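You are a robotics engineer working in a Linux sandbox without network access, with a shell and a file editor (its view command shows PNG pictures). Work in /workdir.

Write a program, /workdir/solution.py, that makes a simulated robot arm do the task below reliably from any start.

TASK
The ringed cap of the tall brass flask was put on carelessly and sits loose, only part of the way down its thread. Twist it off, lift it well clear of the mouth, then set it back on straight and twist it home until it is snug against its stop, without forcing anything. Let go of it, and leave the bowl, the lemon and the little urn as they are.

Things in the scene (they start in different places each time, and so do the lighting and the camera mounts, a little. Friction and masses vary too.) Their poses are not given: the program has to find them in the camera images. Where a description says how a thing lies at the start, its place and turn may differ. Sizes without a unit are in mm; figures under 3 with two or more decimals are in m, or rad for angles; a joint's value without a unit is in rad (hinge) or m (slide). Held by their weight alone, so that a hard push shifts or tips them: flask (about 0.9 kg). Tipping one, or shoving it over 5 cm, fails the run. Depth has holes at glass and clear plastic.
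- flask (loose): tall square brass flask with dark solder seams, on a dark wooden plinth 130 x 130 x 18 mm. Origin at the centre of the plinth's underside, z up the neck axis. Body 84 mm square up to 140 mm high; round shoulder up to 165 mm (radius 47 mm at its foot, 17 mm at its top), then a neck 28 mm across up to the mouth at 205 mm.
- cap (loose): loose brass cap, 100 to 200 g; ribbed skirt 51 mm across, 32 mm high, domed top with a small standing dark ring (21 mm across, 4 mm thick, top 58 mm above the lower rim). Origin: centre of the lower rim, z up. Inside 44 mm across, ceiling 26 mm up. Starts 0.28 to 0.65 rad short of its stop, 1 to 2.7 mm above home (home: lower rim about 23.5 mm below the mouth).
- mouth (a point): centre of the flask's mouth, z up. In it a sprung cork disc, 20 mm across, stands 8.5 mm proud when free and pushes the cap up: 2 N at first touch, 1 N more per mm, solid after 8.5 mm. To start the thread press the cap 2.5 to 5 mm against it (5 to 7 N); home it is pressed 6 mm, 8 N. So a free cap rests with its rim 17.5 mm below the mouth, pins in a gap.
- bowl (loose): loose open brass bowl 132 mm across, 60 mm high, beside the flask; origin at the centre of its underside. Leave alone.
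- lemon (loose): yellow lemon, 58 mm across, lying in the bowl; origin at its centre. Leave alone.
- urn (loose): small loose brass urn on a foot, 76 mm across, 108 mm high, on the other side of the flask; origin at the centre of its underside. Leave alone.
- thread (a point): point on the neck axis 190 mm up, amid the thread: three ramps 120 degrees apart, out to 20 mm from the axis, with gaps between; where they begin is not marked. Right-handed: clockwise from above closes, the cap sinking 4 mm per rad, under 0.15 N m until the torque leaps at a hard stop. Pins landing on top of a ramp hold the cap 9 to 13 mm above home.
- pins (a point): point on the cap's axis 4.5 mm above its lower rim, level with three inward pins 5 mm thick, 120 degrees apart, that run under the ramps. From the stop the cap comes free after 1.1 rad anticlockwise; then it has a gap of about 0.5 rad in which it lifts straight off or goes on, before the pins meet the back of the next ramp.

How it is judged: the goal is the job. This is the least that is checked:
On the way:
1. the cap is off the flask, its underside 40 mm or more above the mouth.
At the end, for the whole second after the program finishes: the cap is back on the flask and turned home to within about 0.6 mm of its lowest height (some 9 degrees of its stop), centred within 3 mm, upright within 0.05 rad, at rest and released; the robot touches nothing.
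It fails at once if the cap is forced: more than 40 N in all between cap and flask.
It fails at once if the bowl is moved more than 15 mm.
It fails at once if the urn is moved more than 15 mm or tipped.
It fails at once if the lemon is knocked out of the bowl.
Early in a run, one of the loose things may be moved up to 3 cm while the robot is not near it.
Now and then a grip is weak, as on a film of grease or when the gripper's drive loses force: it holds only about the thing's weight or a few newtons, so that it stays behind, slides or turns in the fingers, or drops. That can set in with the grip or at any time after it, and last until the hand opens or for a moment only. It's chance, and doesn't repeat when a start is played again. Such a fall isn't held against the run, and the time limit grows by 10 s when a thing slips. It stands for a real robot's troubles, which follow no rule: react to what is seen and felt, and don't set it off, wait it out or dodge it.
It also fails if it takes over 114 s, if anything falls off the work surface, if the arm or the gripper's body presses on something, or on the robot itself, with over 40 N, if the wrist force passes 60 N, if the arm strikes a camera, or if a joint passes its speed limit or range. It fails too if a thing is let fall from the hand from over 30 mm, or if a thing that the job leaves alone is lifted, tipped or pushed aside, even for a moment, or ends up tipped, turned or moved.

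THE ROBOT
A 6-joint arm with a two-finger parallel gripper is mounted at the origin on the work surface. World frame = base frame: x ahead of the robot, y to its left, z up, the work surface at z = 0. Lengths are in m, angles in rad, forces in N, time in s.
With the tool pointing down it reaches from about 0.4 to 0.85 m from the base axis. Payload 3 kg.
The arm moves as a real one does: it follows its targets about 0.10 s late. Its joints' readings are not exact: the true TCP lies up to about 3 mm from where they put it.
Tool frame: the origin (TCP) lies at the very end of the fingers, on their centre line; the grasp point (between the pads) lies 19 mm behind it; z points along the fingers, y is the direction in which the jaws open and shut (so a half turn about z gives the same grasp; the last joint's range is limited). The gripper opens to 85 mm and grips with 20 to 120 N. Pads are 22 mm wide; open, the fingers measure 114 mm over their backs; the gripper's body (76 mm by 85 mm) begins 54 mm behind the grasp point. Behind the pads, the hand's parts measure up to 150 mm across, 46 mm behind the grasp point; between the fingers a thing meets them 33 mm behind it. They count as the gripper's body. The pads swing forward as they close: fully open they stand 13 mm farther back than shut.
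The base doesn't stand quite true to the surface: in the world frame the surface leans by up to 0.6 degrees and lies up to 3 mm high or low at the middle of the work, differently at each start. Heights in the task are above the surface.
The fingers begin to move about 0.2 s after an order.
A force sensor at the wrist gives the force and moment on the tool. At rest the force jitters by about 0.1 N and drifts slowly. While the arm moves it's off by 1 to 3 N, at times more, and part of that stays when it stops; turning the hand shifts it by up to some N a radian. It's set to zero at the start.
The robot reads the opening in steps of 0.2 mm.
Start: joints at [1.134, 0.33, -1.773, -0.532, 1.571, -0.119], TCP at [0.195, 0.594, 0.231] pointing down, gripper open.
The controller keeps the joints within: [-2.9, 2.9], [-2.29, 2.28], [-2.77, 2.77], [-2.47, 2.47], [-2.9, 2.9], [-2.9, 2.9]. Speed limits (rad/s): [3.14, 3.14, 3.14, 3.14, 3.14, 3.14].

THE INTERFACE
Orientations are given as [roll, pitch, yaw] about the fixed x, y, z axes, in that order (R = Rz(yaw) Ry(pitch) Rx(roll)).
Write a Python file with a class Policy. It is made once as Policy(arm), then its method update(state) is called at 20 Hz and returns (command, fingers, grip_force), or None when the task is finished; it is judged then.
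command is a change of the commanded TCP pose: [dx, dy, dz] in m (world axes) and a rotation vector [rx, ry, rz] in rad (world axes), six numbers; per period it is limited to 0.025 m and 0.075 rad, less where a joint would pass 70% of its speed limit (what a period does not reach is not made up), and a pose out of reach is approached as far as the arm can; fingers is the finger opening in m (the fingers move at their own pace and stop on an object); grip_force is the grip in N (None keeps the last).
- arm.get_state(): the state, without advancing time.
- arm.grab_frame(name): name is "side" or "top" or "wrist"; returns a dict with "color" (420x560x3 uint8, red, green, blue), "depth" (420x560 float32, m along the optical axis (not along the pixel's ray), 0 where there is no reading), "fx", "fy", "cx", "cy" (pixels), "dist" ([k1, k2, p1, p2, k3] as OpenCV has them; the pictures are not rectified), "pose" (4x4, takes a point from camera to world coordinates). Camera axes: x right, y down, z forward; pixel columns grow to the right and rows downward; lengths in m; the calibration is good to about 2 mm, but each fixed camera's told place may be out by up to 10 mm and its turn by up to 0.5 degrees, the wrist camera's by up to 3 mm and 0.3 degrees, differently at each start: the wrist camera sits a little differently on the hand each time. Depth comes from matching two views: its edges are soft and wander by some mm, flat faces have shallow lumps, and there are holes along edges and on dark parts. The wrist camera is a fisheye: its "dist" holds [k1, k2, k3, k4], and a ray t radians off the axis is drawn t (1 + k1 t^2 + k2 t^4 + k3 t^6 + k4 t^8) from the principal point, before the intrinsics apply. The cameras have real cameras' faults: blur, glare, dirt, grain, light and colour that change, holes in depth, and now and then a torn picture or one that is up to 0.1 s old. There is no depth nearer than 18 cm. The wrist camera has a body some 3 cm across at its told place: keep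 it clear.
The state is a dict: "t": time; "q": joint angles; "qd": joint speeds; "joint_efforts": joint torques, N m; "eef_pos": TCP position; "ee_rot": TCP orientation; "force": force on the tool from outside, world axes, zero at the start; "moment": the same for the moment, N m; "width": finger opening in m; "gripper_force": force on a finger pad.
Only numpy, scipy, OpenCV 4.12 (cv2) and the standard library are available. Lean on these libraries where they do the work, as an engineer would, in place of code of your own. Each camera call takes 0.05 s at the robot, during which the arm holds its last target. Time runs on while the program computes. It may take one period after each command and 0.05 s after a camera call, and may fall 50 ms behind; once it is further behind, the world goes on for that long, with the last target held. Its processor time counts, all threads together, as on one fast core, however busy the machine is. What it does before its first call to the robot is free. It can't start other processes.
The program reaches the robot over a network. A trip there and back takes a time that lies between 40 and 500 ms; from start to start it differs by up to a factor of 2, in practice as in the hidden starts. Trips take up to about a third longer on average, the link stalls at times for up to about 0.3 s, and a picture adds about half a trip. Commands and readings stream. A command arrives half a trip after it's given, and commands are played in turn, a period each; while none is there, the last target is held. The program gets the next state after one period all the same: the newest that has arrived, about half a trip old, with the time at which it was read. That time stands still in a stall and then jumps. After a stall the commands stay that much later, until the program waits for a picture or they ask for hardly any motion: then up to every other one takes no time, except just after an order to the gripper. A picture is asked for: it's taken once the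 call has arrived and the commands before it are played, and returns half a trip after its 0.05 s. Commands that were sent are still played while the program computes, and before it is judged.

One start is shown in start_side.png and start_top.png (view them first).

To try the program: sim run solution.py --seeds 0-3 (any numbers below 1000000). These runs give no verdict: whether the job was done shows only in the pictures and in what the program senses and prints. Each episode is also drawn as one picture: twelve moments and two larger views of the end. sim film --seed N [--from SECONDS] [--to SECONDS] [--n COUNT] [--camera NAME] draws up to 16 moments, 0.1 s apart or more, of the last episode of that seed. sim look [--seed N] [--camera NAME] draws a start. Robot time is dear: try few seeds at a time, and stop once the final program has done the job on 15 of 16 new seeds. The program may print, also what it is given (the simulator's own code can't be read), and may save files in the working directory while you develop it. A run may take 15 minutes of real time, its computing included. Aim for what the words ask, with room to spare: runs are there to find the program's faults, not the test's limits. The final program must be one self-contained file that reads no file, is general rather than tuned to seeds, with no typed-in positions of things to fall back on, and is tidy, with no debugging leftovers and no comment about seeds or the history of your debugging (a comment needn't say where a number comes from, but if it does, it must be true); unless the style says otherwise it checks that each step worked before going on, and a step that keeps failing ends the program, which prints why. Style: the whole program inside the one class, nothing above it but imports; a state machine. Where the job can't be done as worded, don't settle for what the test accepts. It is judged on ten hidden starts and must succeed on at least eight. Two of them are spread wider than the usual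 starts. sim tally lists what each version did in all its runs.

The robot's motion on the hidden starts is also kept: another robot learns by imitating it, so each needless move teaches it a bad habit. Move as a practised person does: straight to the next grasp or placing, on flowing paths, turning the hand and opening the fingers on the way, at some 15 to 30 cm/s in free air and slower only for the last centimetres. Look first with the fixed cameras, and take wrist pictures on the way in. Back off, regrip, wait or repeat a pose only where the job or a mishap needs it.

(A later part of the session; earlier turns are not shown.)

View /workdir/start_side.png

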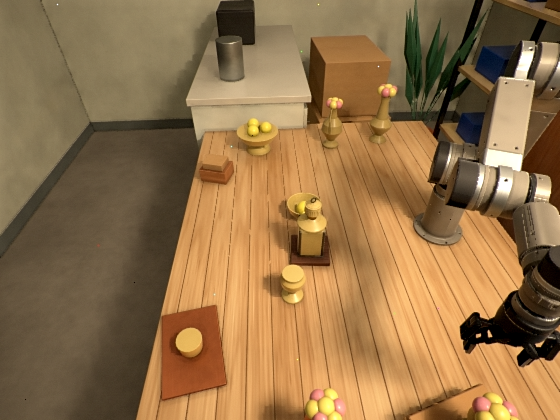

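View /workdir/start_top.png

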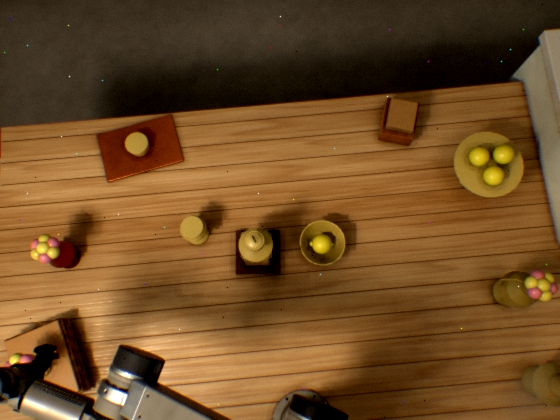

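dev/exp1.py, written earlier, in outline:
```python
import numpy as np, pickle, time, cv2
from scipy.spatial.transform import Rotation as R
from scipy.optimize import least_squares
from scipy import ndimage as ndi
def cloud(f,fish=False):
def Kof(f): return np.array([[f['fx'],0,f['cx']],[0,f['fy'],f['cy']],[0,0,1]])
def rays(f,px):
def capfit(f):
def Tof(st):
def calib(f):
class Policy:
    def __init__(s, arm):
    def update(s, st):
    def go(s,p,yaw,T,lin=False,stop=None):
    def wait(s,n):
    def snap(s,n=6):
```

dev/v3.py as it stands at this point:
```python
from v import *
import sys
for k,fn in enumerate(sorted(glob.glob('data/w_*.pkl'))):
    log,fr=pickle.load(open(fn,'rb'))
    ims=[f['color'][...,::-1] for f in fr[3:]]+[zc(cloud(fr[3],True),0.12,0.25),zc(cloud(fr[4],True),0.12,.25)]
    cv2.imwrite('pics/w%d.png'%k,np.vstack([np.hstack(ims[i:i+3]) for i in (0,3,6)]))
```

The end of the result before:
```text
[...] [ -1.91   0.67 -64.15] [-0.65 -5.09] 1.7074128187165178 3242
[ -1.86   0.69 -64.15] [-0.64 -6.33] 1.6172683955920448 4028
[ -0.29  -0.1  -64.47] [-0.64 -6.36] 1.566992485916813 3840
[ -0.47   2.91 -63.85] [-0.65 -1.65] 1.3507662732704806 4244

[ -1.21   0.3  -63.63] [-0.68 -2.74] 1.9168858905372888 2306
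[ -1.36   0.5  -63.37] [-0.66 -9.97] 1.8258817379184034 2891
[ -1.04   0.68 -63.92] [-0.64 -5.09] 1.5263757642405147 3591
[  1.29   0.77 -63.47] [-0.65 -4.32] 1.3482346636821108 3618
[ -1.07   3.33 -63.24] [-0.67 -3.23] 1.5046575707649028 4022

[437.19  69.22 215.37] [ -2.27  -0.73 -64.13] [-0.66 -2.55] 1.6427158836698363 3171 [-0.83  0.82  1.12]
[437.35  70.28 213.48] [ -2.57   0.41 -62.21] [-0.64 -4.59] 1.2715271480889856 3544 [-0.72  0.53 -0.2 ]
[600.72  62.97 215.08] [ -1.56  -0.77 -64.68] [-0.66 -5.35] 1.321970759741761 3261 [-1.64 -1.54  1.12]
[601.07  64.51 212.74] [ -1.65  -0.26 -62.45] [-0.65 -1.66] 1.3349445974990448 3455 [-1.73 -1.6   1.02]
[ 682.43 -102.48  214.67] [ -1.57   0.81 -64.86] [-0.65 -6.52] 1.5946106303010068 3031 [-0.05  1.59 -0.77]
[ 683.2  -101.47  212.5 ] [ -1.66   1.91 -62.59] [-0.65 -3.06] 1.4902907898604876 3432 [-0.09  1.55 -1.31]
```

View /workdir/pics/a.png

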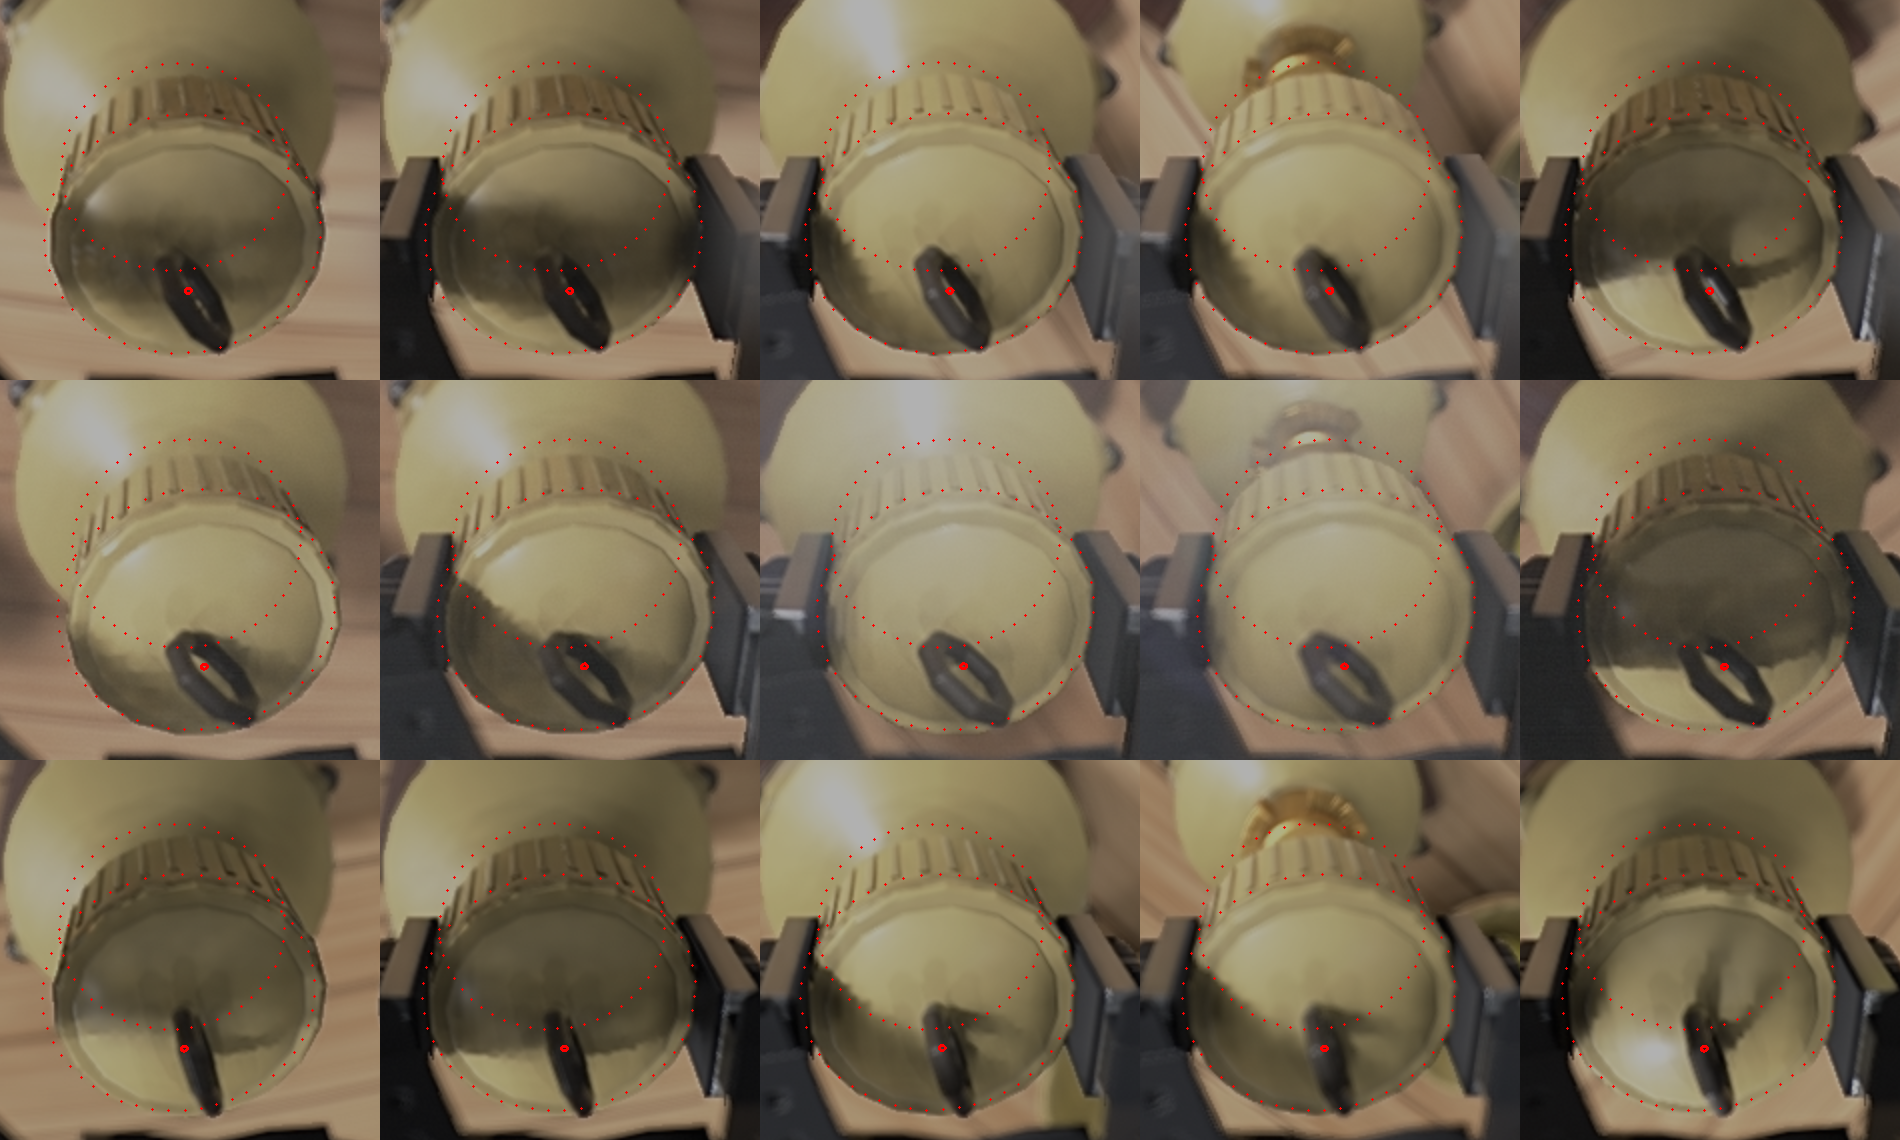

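```bash
cd /workdir; cat > dev/v7.py <<'E'
from exp1 import *
import glob
np.set_printoptions(suppress=True,linewidth=160,precision=2)
ims=[]
for fn in sorted(glob.glob('data/e_*.pkl'))[:3]:
    log,fr=pickle.load(open(fn,'rb'))
    c=capfit(fr[2])[0]
    row=[]
    for f in (fr[2],fr[6]):
        P=cloud(f,True); Q=P.reshape(-1,3); Q=Q[~np.isnan(Q[:,0])]; r=np.linalg.norm(Q[:,:2]-c[:2]+[.0015,0],axis=1); m=(r<.06)&(Q[:,2]>.12)
        im=np.zeros((520,300,3),np.uint8); a=np.arctan2(*(Q[m,:2]-c[:2]).T[::-1])
        for rr,z,aa in zip(r[m],Q[m,2],a): im[int(np.clip((.25-z)*4000,0,519)),int(rr*4999)]=(255,int(127+40*aa),int(127-40*aa))
        z=cv2.applyColorMap(np.clip((np.nan_to_num(P[...,2])-.12)/.1*255,0,255).astype(np.uint8),cv2.COLORMAP_TURBO);z[np.isnan(P[...,2])]=0
        row+=[im,cv2.resize(z[70:330,200:380],None,fx=2,fy=2,interpolation=0)]
    ims.append(np.hstack(row))
cv2.imwrite('pics/a.png',np.vstack(ims))
E
python3 dev/v7.py
```

View /workdir/pics/a.png

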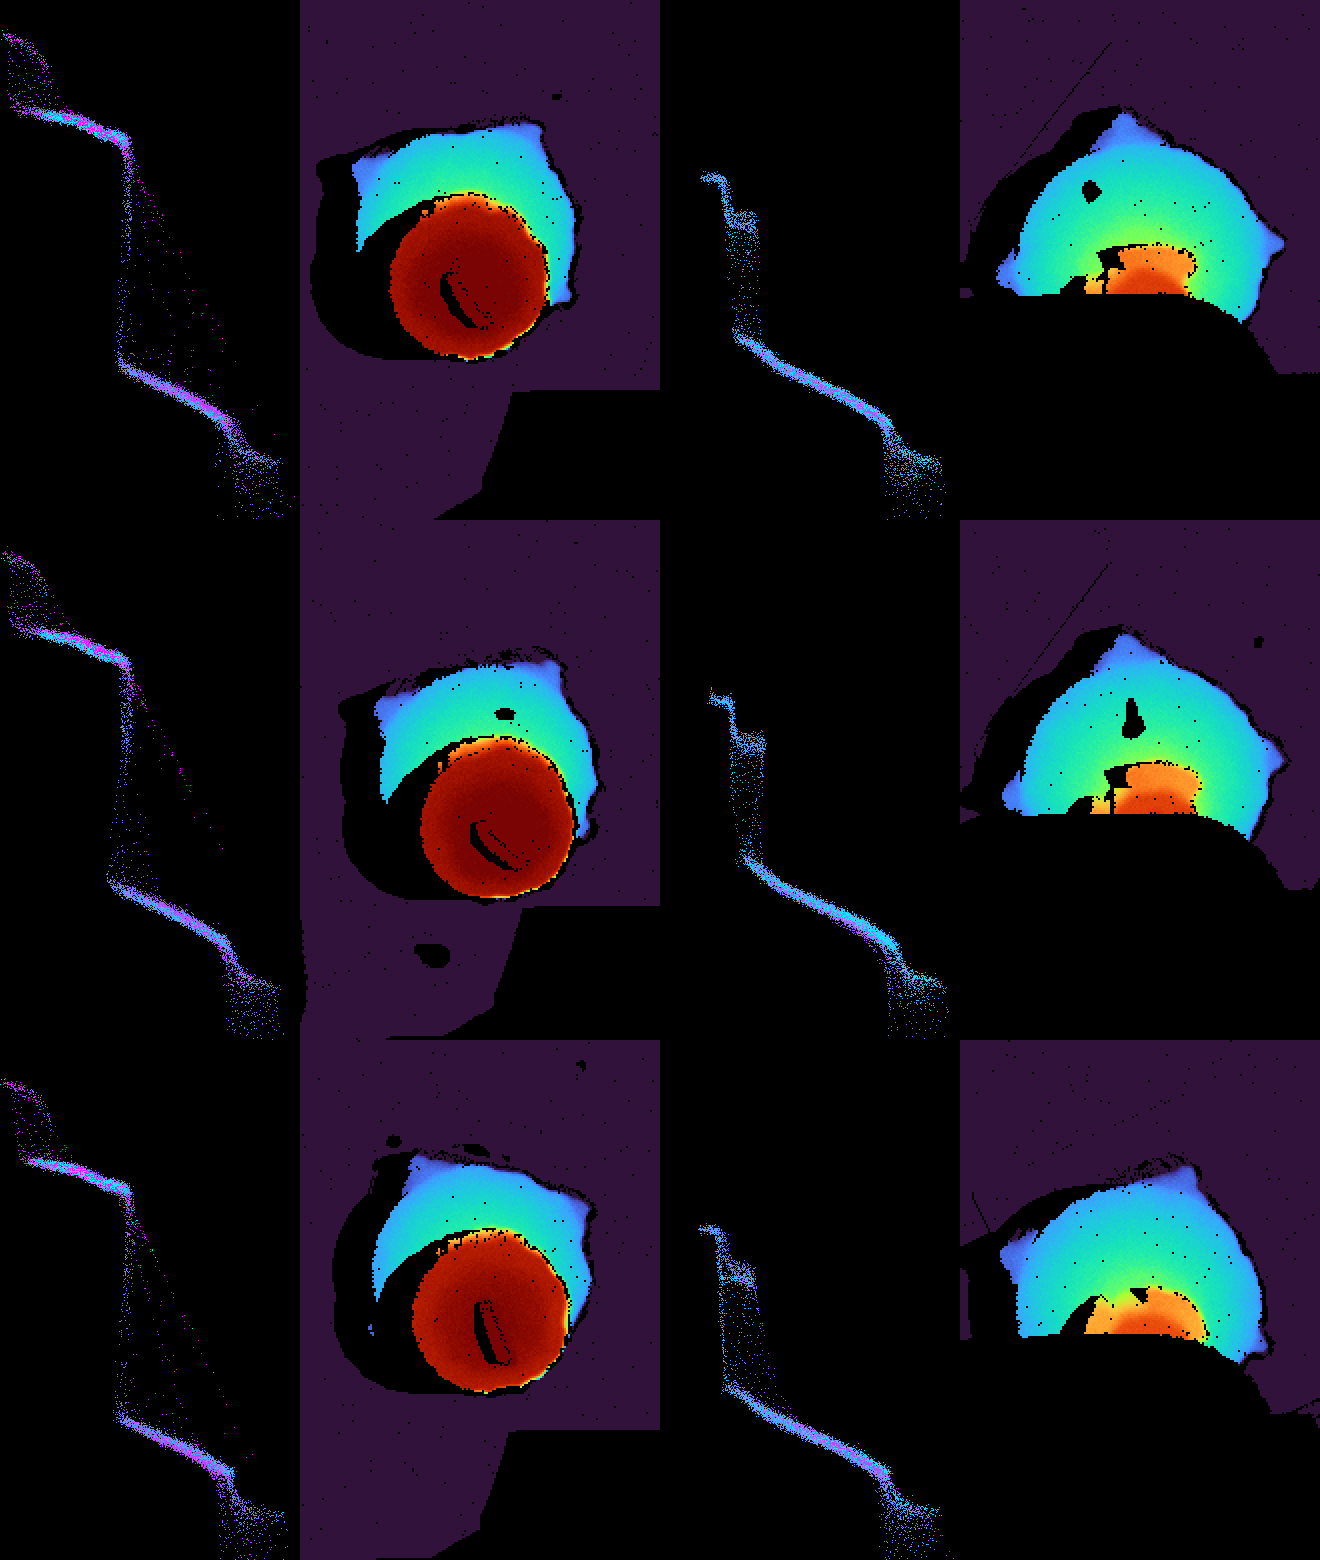

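```bash
cd /workdir; cat > dev/perc.py <<'E'
import cv2
import numpy as np
from scipy import ndimage
from scipy.optimize import least_squares
from scipy.spatial import cKDTree
from scipy.spatial.transform import Rotation
class Pc:
    PAD_EDGE=np.array([0.0088,0.0005,-0.013])
    OPEN=0.085
    SKIRT_RADIUS=0.0255
    DOME_EDGE=0.033
    RING_HEIGHT=0.0475
    RING_RADIUS=0.0085
    RING_THICKNESS=0.004

    @staticmethod
    def apply(pose, points):
        return np.asarray(points) @ pose[:3, :3].T + pose[:3, 3]

    @staticmethod
    def intrinsics(frame):
        return np.array([[frame["fx"], 0, frame["cx"]], [0, frame["fy"], frame["cy"]], [0, 0, 1.0]])

    def rays(self, frame, pixels, fisheye=True):
        """Camera-frame rays, of unit depth, through the pixels (column, row)."""
        undistort = cv2.fisheye.undistortPoints if fisheye else cv2.undistortPoints
        flat = undistort(np.asarray(pixels, float).reshape(-1, 1, 2), self.intrinsics(frame), frame["dist"])
        return np.c_[flat.reshape(-1, 2), np.ones(len(flat))]

    def project(self, frame, pose, points):
        """Pixels of the points, for the wrist camera at the pose."""
        local = self.apply(np.linalg.inv(pose), points)
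        return cv2.fisheye.projectPoints(local[None], np.zeros(3), np.zeros(3), self.intrinsics(frame), frame["dist"])[0][0]

    def on_level(self, frame, pose, pixels, z):
        """Where the wrist camera's rays through the pixels meet the plane of the given z."""
        rays = self.rays(frame, pixels) @ pose[:3, :3].T
        return pose[:3, 3] + rays * (z - pose[2, 3]) / rays[:, 2:]

    def cloud(self, frame, pose, farthest, fisheye=True):
        """Pixels with a depth reading nearer than `farthest`, and their points."""
        rows, cols = np.nonzero((frame["depth"] > 0) & (frame["depth"] < farthest))
        pixels = np.c_[cols, rows]
        if not len(pixels):
            return pixels, np.zeros((0, 3))
        return pixels, self.apply(pose, self.rays(frame, pixels, fisheye) * frame["depth"][rows, cols, None])

    def find_flask(self, frame):
        """Centre of the cap's top in a fixed camera's picture, or None."""
        pixels, points = self.cloud(frame, frame["pose"], 1.8, fisheye=False)
        reach = np.hypot(points[:, 0], points[:, 1])
        keep = (reach > 0.25) & (reach < 1.0) & (points[:, 2] > -0.04)
        pixels, points = pixels[keep], points[keep]
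        if len(points) < 1000:
            return None
        height = points[:, 2] - np.median(points[:, 2])
        tall = np.zeros(frame["depth"].shape, bool)
        tall[pixels[:, 1], pixels[:, 0]] = height > 0.195
        labels, count = ndimage.label(tall)
        labels = labels[pixels[:, 1], pixels[:, 0]]
        best, best_score = None, 0.0
        out=[]
        for label in np.nonzero(np.bincount(labels)[1:] > 40)[0] + 1:
            top = np.median(points[labels == label], axis=0)
            radius = np.hypot(points[:, 0] - top[0], points[:, 1] - top[1])
            score = 1.0
            for inner, outer, low, high in ((0.0, 0.018, 0.195, 0.25), (0.033, 0.048, 0.12, 0.185), (0.075, 0.10, -0.02, 0.07)):
                band = height[(radius >= inner) & (radius < outer)]
                score *= np.sum((band > low) & (band < high)) / (len(band) + 10)
            out.append((round(score,2),top.round(3)))
        return sorted(out,key=lambda a:-a[0])[:3]

    def calibrate(self, frame, told, width):
        """The wrist camera's true pose on the hand, from where it sees the open fingertips."""
        grey = cv2.GaussianBlur(frame["color"].astype(np.float32).mean(axis=2), (0, 0), 0.7)
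        slope = np.gradient(grey, axis=1)
        faces, tips = [], []
        for side in (-1, 1):
            col, row = self.project(frame, told, [self.PAD_EDGE + [0, side * width / 2, 0]])[0].astype(int)
            # No depth is read on a finger, nor in the stereo shadow to its left.
            seen = np.nonzero((frame["depth"][row - 25:row + 25, col - 35:col - 5] > 0).mean(axis=1) > 0.15)[0]
            if not len(seen):
                return None
            tip = row - 25 + seen[-1] + 1
            edge = -side * slope[tip + 8:tip + 30, col - 18:col + 19].mean(axis=0)
            weight = np.maximum(edge - 0.4 * edge.max(), 0)
            face = col - 18 + np.arange(len(weight)) @ weight / (weight.sum() + 1e-9)
            faces.append([face, tip + 19])
            tips.append([face, tip - 0.5])
        faces, tips = (self.on_level(frame, told, p, self.PAD_EDGE[2]) for p in (faces, tips))
        scale = (faces[1, 1] - faces[0, 1]) / width
        seen_at = np.array([tips[:, 0].mean(), faces[:, 1].mean(), self.PAD_EDGE[2]])
        mount = told.copy()
        mount[:3, 3] = self.PAD_EDGE - (seen_at - told[:3, 3]) / scale
        return mount if np.linalg.norm(mount[:3, 3] - told[:3, 3]) < 0.006 else None

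    def fit_cap(self, frame, pose, pixels, points):
        """Centre of the cap's lower rim and the cap's lean, from its domed top; or None."""
        high = points[:, 2] > 0.195
        if high.sum() < 1500:
            return None
        top = np.median(points[high], axis=0)
        centre = top[:2]
        for _ in range(2):
            offset = points[:, :2] - centre
            radius = np.linalg.norm(offset, axis=1)
            dome = high & (radius > 0.013) & (radius < 0.022)
            if dome.sum() < 500:
                return None
            terms = np.c_[np.ones(len(points)), offset, radius ** 2 - 0.021 ** 2]
            shape = least_squares(lambda p: terms[dome] @ p - points[dome, 2], [top[2], 0, 0, -12],
                                  loss="soft_l1", f_scale=0.0005, x_scale="jac").x
            mask = np.zeros(frame["depth"].shape, np.uint8)
            mask[pixels[:, 1], pixels[:, 0]] = (radius < 0.04) & (points[:, 2] > terms[:, :3] @ shape[:3] - 0.005)
            mask = cv2.morphologyEx(mask, cv2.MORPH_CLOSE, np.ones((3, 3)))
            outline = max(cv2.findContours(mask, cv2.RETR_EXTERNAL, cv2.CHAIN_APPROX_NONE)[0], key=len)
            edge = self.on_level(frame, pose, outline, shape[0] - 0.002)[:, :2]
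            circle = least_squares(lambda p: np.linalg.norm(edge - p[:2], axis=1) - p[2],
                                   [*centre, self.SKIRT_RADIUS], loss="cauchy", f_scale=0.0005)
            centre = circle.x[:2]
        return np.r_[centre, shape[0] - self.DOME_EDGE], shape[1:], circle.x[2], np.median(abs(circle.fun))

    def fit_shoulder(self, points, axis):
        """Point on the flask's axis level with the middle of its shoulder, or None."""
        guess = np.r_[axis[:2], 0.152]
        points = points[abs(points[:, 2] - guess[2]) < 0.02]
        for _ in range(3):
            radius = np.linalg.norm(points[:, :2] - guess[:2], axis=1)
            band = points[(radius > 0.029) & (radius < 0.042)]
            if len(band) < 400:
                return None
            def misfit(p):
                out = np.linalg.norm(band[:, :2] - p[:2], axis=1) - 0.035
                return band[:, 2] - (p[2] - 0.65 * out - 8 * out ** 2)
            fit = least_squares(misfit, guess, loss="cauchy", f_scale=0.0007)
            guess = fit.x
        return guess, np.median(abs(fit.fun)),len(band)

    def fit_ring(self, frame, mount, rim):
        """The dark ring on a cap expected at `rim` (tool frame): its angle about the vertical
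        relative to the hand, its shift in the picture and the quality of the match."""
        centre = rim - [0, 0, self.RING_HEIGHT]
        scale = frame["fx"] / np.linalg.norm(centre - mount[:3, 3])
        middle = self.project(frame, mount, [centre])[0]
        half, search = int(0.014 * scale), int(0.006 * scale)
        size = 2 * (half + search) + 1
        patch = cv2.getRectSubPix(frame["color"], (size, size), tuple(middle)).astype(np.float32)
        grey = np.log(cv2.GaussianBlur(patch[..., :2].mean(axis=2), (0, 0), 0.8) + 10)
        dark = cv2.morphologyEx(grey, cv2.MORPH_BLACKHAT, cv2.getStructuringElement(cv2.MORPH_ELLIPSE, (half, half)))
        around = np.linspace(0, 2 * np.pi, 24, endpoint=False)
        angles = np.linspace(-np.pi / 2, np.pi / 2, 72, endpoint=False)
        matches = []
        for angle in angles:
            loop = np.c_[np.cos(around) * np.cos(angle), -np.cos(around) * np.sin(angle), np.sin(around)]
            outline = self.project(frame, mount, centre + self.RING_RADIUS * loop) - middle + half
            drawing = np.zeros((3 * (2 * half + 1),) * 2, np.uint8)
            cv2.polylines(drawing, [np.round(3 * outline + 1).astype(np.int32)], True, 255, round(3 * self.RING_THICKNESS * scale))
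            template = cv2.resize(drawing, None, fx=1 / 3, fy=1 / 3, interpolation=cv2.INTER_AREA).astype(np.float32)
            _, score, _, spot = cv2.minMaxLoc(cv2.matchTemplate(dark, template, cv2.TM_CCOEFF_NORMED))
            matches.append((score, *spot))
        matches = np.array(matches)
        scores = ndimage.gaussian_filter1d(matches[:, 0], 1.0, mode="wrap")
        best = scores.argmax()
        before, peak, after = scores.take([best - 1, best, best + 1], mode="wrap")
        angle = angles[best] + (angles[1] - angles[0]) * (after - before) / (2 * (2 * peak - before - after) + 1e-9)
        return angle, (matches[best, 1:] - search) / scale, peak
E
cat > dev/t1.py <<'E'
from perc import *
from exp1 import Tof
import glob,pickle,time
np.set_printoptions(suppress=True,linewidth=200,precision=2)
p=Pc()
for fn in sorted(glob.glob('data/*.pkl')):
    d=pickle.load(open(fn,'rb'))
    fs=(d['top'][0],d['side'][0]) if isinstance(d,dict) else d[1][:2]
    for f in fs: t=time.time(); print(p.find_flask(f),round(time.time()-t,2))
def look(f):
    t=time.process_time()
    T=Tof(f['st']); told=np.linalg.inv(T)@f['pose']; m=p.calibrate(f,told,f['st']['width']); pose=T@m
    px,pts=p.cloud(f,pose,.33); c=p.fit_cap(f,pose,px,pts); s=p.fit_shoulder(pts,c[0]); r=p.fit_ring(f,m,p.apply(np.linalg.inv(T),c[0]))
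    print('e',(m-told)[:3,3]*1e3,'cap',c[0]*1e3,c[1],'%.2f %.2f'%(c[2]*1e3,c[3]*1e3),'sh',T[:3,:3].T@(s[0]-c[0])*1e3,'%.2f'%(s[1]*1e3),'ring %.3f'%((r[0]+f['st']['ee_rot'][2]+1.57)%np.pi-1.57),r[1]*1e3,'%.2f'%r[2],'%.2f'%(time.process_time()-t))
    return c[0],s[0],T,m
for fn in sorted(glob.glob('data/w_*.pkl')):
    log,fr=pickle.load(open(fn,'rb')); L=[look(f) for f in fr[3:8]][2:]
    for j in (0,1):
        A=np.vstack([np.c_[np.eye(2),l[2][:2,:2]] for l in L]); b=np.concatenate([l[j][:2] for l in L]); x=np.linalg.lstsq(A,b,rcond=None)[0]; print('  true',x[:2]*1e3,'bias',x[2:]*1e3,(A@x-b)*1e3)
for fn in sorted(glob.glob('data/e_*.pkl')):
    log,fr=pickle.load(open(fn,'rb')); c,s,T,m=look(fr[2]); print(s*1e3); print(look(fr[-1])[1]*1e3)
    for f in fr[3:-1]:
        r=p.fit_ring(f,m,np.array([0,0,.008])); print(f['ph'],'%.3f'%r[0],r[1]*1e3,'%.2f'%r[2],'%.3f'%(f['st']['ee_rot'][2]))
        if f['ph']=='lift':
            pose=Tof(f['st'])@m; print('   sh',p.fit_shoulder(p.cloud(f,pose,.33)[1],c)[0]*1e3)
E
python3 dev/t1.py
```

```text
[(np.float64(0.58), array([0.43, 0.06, 0.22])), (np.float64(0.11), array([ 0.3 , -0.61,  0.24])), (np.float64(0.0), array([0.16, 0.37, 0.5 ]))] 0.06
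[(np.float64(0.13), array([0.43, 0.07, 0.22])), (np.float64(0.05), array([ 0.31, -0.61,  0.24])), (np.float64(0.0), array([-0.59, -0.69,  0.58]))] 0.05
[(np.float64(0.42), array([0.6 , 0.06, 0.21])), (np.float64(0.2), array([ 0.31, -0.61,  0.23])), (np.float64(0.01), array([0.26, 0.68, 0.22]))] 0.05
[(np.float64(0.09), array([0.6 , 0.08, 0.2 ])), (np.float64(0.02), array([ 0.32, -0.6 ,  0.21])), (np.float64(0.0), array([-0.56, -0.73,  0.55]))] 0.04
[(np.float64(0.3), array([ 0.68, -0.1 ,  0.21])), (np.float64(0.1), array([ 0.3 , -0.61,  0.23])), (np.float64(0.0), array([0.15, 0.36, 0.5 ]))] 0.05
[(np.float64(0.09), array([ 0.68, -0.09,  0.21])), (np.float64(0.02), array([ 0.31, -0.59,  0.22])), (np.float64(0.01), array([-0.53, -0.27,  0.23]))] 0.04
[(np.float64(0.51), array([0.52, 0.05, 0.23])), (np.float64(0.07), array([ 0.31, -0.61,  0.24])), (np.float64(0.01), array([0.25, 0.67, 0.23]))] 0.05
[(np.float64(0.13), array([0.53, 0.07, 0.21])), (np.float64(0.02), array([-0.51, -0.3 ,  0.21])), (np.float64(0.01), array([ 0.32, -0.6 ,  0.21]))] 0.04
[(np.float64(0.37), array([ 0.6 , -0.11,  0.22])), (np.float64(0.07), array([ 0.3 , -0.62,  0.24])), (np.float64(0.0), array([0.15, 0.36, 0.5 ]))] 0.05
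[(np.float64(0.12), array([ 0.6 , -0.08,  0.22])), (np.float64(0.04), array([ 0.3 , -0.59,  0.23])), (np.float64(0.01), array([-0.53, -0.31,  0.25]))] 0.04
[(np.float64(0.5), array([0.48, 0.1 , 0.21])), (np.float64(0.14), array([ 0.3 , -0.59,  0.23])), (np.float64(0.0), array([0.15, 0.39, 0.49]))] 0.04
[(np.float64(0.11), array([0.49, 0.09, 0.21])), (np.float64(0.01), array([ 0.06, -0.64,  0.26])), (np.float64(0.0), array([-0.57, -0.69,  0.57]))] 0.04
[(np.float64(0.61), array([ 0.47, -0.  ,  0.22])), (np.float64(0.1), array([ 0.3 , -0.61,  0.23])), (np.float64(0.01), array([0.26, 0.67, 0.23]))] 0.07
[(np.float64(0.14), array([ 0.47, -0.  ,  0.21])), (np.float64(0.01), array([ 0.06, -0.65,  0.25])), (np.float64(0.01), array([ 0.3 , -0.61,  0.21]))] 0.04
[(np.float64(0.55), array([0.47, 0.1 , 0.22])), (np.float64(0.08), array([ 0.3 , -0.62,  0.23])), (np.float64(0.02), array([0.24, 0.67, 0.23]))] 0.05
[(np.float64(0.13), array([0.48, 0.13, 0.22])), (np.float64(0.02), array([-0.51, -0.28,  0.24])), (np.float64(0.01), array([ 0.07, -0.63,  0.26]))] 0.04
[(np.float64(0.46), array([0.69, 0.04, 0.21])), (np.float64(0.08), array([ 0.29, -0.61,  0.23])), (np.float64(0.0), array([0.15, 0.37, 0.49]))] 0.04
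[(np.float64(0.12), array([0.7 , 0.05, 0.21])), (np.float64(0.02), array([ 0.31, -0.61,  0.23])), (np.float64(0.0), array([-0.59, -0.66,  0.57]))] 0.04
[(np.float64(0.67), array([ 0.45, -0.11,  0.22])), (np.float64(0.11), array([ 0.3 , -0.61,  0.25])), (np.float64(0.0), array([0.15, 0.37, 0.5 ]))] 0.05
[(np.float64(0.12), array([ 0.46, -0.09,  0.21])), (np.float64(0.02), array([ 0.31, -0.6 ,  0.23])), (np.float64(0.01), array([ 0.06, -0.64,  0.26]))] 0.05
[(np.float64(0.49), array([0.51, 0.15, 0.22])), (np.float64(0.1), array([ 0.29, -0.61,  0.23])), (np.float64(0.01), array([0.25, 0.67, 0.23]))] 0.06
[(np.float64(0.12), array([0.53, 0.16, 0.21])), (np.float64(0.01), array([ 0.07, -0.65,  0.24])), (np.float64(0.01), array([-0.53, -0.31,  0.24]))] 0.04
e [-1.81  0.55  1.35] cap [472.02 107.55 183.91] [ -0.03  -0.02 -15.88] 24.86 0.27 sh [ 0.74 -0.72 32.56] 0.62 ring 0.243 [2.11 0.7 ] 0.79 0.46
e [-1.72  0.62  1.14] cap [471.97 107.19 183.88] [ -0.01  -0.02 -16.46] 25.11 0.34 sh [-0.06 -0.85 31.81] 0.54 ring 0.240 [1.8 0.6] 0.78 0.27
e [-1.46  0.67  0.54] cap [472.45 107.17 184.63] [ -0.03  -0.03 -16.  ] 25.06 0.29 sh [ 0.31 -0.62 32.18] 0.53 ring 0.241 [1.56 0.52] 0.74 0.29
e [-1.82  0.47  1.4 ] cap [472.52 106.74 183.7 ] [  0.03  -0.02 -16.19] 24.98 0.31 sh [ 0.77  1.58 32.08] 0.51 ring 0.281 [1.04 1.56] 0.83 0.29
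e [-1.76  0.49  1.23] cap [472.48 107.78 183.81] [ -0.03   0.04 -16.62] 25.23 0.48 sh [-2.3  -0.34 32.05] 0.52 ring 0.258 [0.53 0.  ] 0.81 0.30
  true [472.64 107.24] bias [-0.42 -0.05] [-0.22  0.04  0.13  0.09  0.09 -0.12]
  true [473.32 108.91] bias [-1.21  0.72] [-0.34  0.11  0.22  0.1   0.12 -0.21]
e [-2.76 -0.26 -1.42] cap [700.51  45.84 183.45] [ -0.03  -0.03 -15.59] 24.93 0.31 sh [-1.03  0.77 31.17] 0.59 ring -0.176 [1.42 0.  ] 0.82 0.23
e [-2.61 -0.24 -1.79] cap [700.7   45.68 183.56] [ -0.03  -0.02 -15.93] 24.81 0.30 sh [-0.94  0.09 31.14] 0.55 ring -0.179 [1.81 0.  ] 0.82 0.27
e [-2.56 -0.27 -1.94] cap [700.76  45.44 183.71] [ -0.03  -0.02 -16.25] 24.80 0.29 sh [-1.37  0.03 30.97] 0.51 ring -0.178 [1.57 0.52] 0.79 0.29
e [-2.71 -0.28 -1.59] cap [701.05  44.43 183.35] [  0.01  -0.02 -15.86] 25.14 0.27 sh [-0.38 -0.08 30.85] 0.53 ring -0.230 [1.06 1.06] 0.82 0.29
e [-2.72 -0.27 -1.58] cap [700.91  45.76 183.3 ] [ -0.02   0.04 -16.22] 25.20 0.28 sh [-1.82  0.76 30.89] 0.56 ring -0.184 [0. 0.] 0.83 0.29
  true [701.13  45.2 ] bias [-0.57 -0.06] [-0.21 -0.21  0.01  0.2   0.2   0.01]
  true [700.7   45.81] bias [-1.61  0.41] [-0.28 -0.03  0.13  0.15  0.15 -0.12]
e [-1.98 -1.2   2.75] cap [ 456.42 -103.84  184.57] [ -0.03  -0.01 -15.48] 24.83 0.32 sh [-2.35 -0.35 30.67] 0.56 ring 0.105 [2.09 0.7 ] 0.66 0.23
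e [-2.01 -1.21  2.82] cap [ 456.08 -104.22  184.57] [ -0.03  -0.   -15.68] 25.04 0.24 sh [-1.35 -0.17 31.35] 0.53 ring 0.210 [ 1.19 -0.59] 0.82 0.27
e [-1.94 -1.25  2.65] cap [ 456.14 -104.52  184.75] [ -0.04   0.01 -15.54] 25.16 0.25 sh [-1.14 -0.16 31.5 ] 0.54 ring 0.180 [ 1.03 -0.52] 0.85 0.32
e [-1.91 -1.25  2.61] cap [ 456.3  -105.28  184.78] [  0.01  -0.03 -15.38] 25.00 0.27 sh [ 0.54 -0.36 31.64] 0.53 ring 0.270 [1.54 1.03] 0.84 0.30
e [-1.87 -1.36  2.46] cap [ 457.13 -104.31  184.82] [ -0.02   0.04 -15.68] 25.21 0.32 sh [-2.14  0.94 31.12] 0.49 ring 0.311 [0.52 0.  ] 0.80 0.29
  true [ 456.72 -104.85] bias [-0.59 -0.26] [ 0.06  0.06 -0.01 -0.06 -0.06  0.  ]
  true [ 456.42 -103.59] bias [-1.28  0.32] [ 0.03  0.49  0.22 -0.26 -0.24 -0.23]
e [-4.08 -1.02 -0.35] cap [521.27 154.24 181.84] [ -0.01  -0.01 -15.3 ] 24.65 0.33 sh [-0.97 -0.78 30.39] 0.59 ring 0.131 [1.41 0.71] 0.77 0.23
e [-4.05 -1.04 -0.42] cap [521.27 153.67 181.71] [ -0.01  -0.01 -16.01] 24.91 0.29 sh [-0.24 -0.88 30.7 ] 0.53 ring 0.087 [1.2 0.6] 0.76 0.27
e [-3.99 -1.07 -0.59] cap [521.63 153.55 182.02] [ -0.03  -0.01 -15.26] 24.92 0.26 sh [-0.04 -0.89 31.13] 0.52 ring 0.099 [1.05 1.05] 0.74 0.29
e [-3.92 -1.18 -0.75] cap [521.49 153.3  181.96] [  0.04  -0.01 -16.5 ] 25.00 0.28 sh [ 1.04  1.28 30.61] 0.51 ring 0.024 [0.53 1.06] 0.85 0.30
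e [-4.01 -1.04 -0.51] cap [521.46 153.71 181.75] [ -0.02   0.03 -15.92] 25.20 0.30 sh [-2.76 -0.06 30.65] 0.52 ring 0.076 [0.53 0.  ] 0.80 0.30
  true [521.57 153.52] bias [-0.12 -0.03] [-0.18 -0.03  0.07  0.1   0.11 -0.07]
  true [521.76 155.49] bias [-0.98  0.78] [-0.31  0.07  0.19  0.11  0.12 -0.18]
e [-0.88  0.82  1.17] cap [436.62  69.24 182.32] [ -0.03  -0.01 -15.56] 24.80 0.41 sh [-1.68  0.4  31.11] 0.54 ring 0.714 [1.21 0.  ] 0.84 0.27
[435.02  68.61 151.21]
e [-0.77  0.54 -0.15] cap [437.12  70.71 181.98] [ -0.04  -0.01 -15.02] 24.87 0.33 sh [-1.9   0.55 29.45] 0.52 ring 0.166 [1.16 0.  ] 0.83 0.27
[435.13  70.99 152.53]
down 0.565 [0.33 0.66] 0.85 0.143
close 0.553 [0.33 0.33] 0.82 0.142
open 0.578 [0.66 0.66] 0.77 1.028
lift 0.565 [0.66 0.66] 0.77 1.029
   sh [436.19  68.48 151.07]
lower 0.580 [0.66 0.66] 0.76 1.028
snug 0.578 [0.33 0.33] 0.80 -0.414
rel 0.626 [0.33 0.66] 0.79 -0.418
e [-1.69 -1.53  1.18] cap [600.17  62.92 182.34] [ -0.04  -0.03 -15.14] 24.71 0.43 sh [-0.92  0.55 32.03] 0.55 ring 1.039 [1.83 0.61] 0.89 0.26
[599.32  62.27 150.31]
e [-1.78 -1.59  1.07] cap [600.58  65.08 180.06] [ -0.04  -0.   -15.81] 24.75 0.39 sh [-0.18  1.24 29.73] 0.53 ring 0.177 [ 1.16 -0.58] 0.83 0.28
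[599.62  64.24 150.33]
down 0.836 [1.33 1.33] 0.73 0.106
close 0.843 [-0.33  0.99] 0.77 0.106
open 0.821 [0.   1.66] 0.84 0.991
lift 0.803 [0.   1.33] 0.81 0.991
   sh [599.35  62.65 150.24]
lower 0.820 [0.   1.66] 0.83 0.991
snug 0.844 [-0.33  0.99] 0.79 -0.694
rel 0.878 [-0.66  1.33] 0.79 -0.695
e [-0.1   1.59 -0.72] cap [ 681.85 -102.39  181.8 ] [ -0.03  -0.01 -15.64] 24.97 0.33 sh [-0.78 -0.66 32.19] 0.54 ring 0.146 [1.83 0.  ] 0.81 0.28
[ 681.18 -101.63  149.61]
e [-0.14  1.55 -1.26] cap [ 683.   -101.05  180.37] [ -0.03   0.04 -14.89] 25.05 0.27 sh [-1.83  0.27 30.03] 0.56 ring -0.618 [1.18 0.  ] 0.85 0.28
[681.7  -99.72 150.34]
down 0.261 [2.03 0.34] 0.83 -0.146
close 0.283 [0.68 0.34] 0.79 -0.146
open 0.243 [1.01 0.68] 0.75 0.739
lift 0.233 [1.35 0.68] 0.75 0.739
   sh [ 681.21 -102.54  149.79]
lower 0.243 [1.01 0.68] 0.75 0.739
snug 0.273 [0.68 0.34] 0.83 -0.946
rel 0.305 [0.34 0.34] 0.83 -0.947
```

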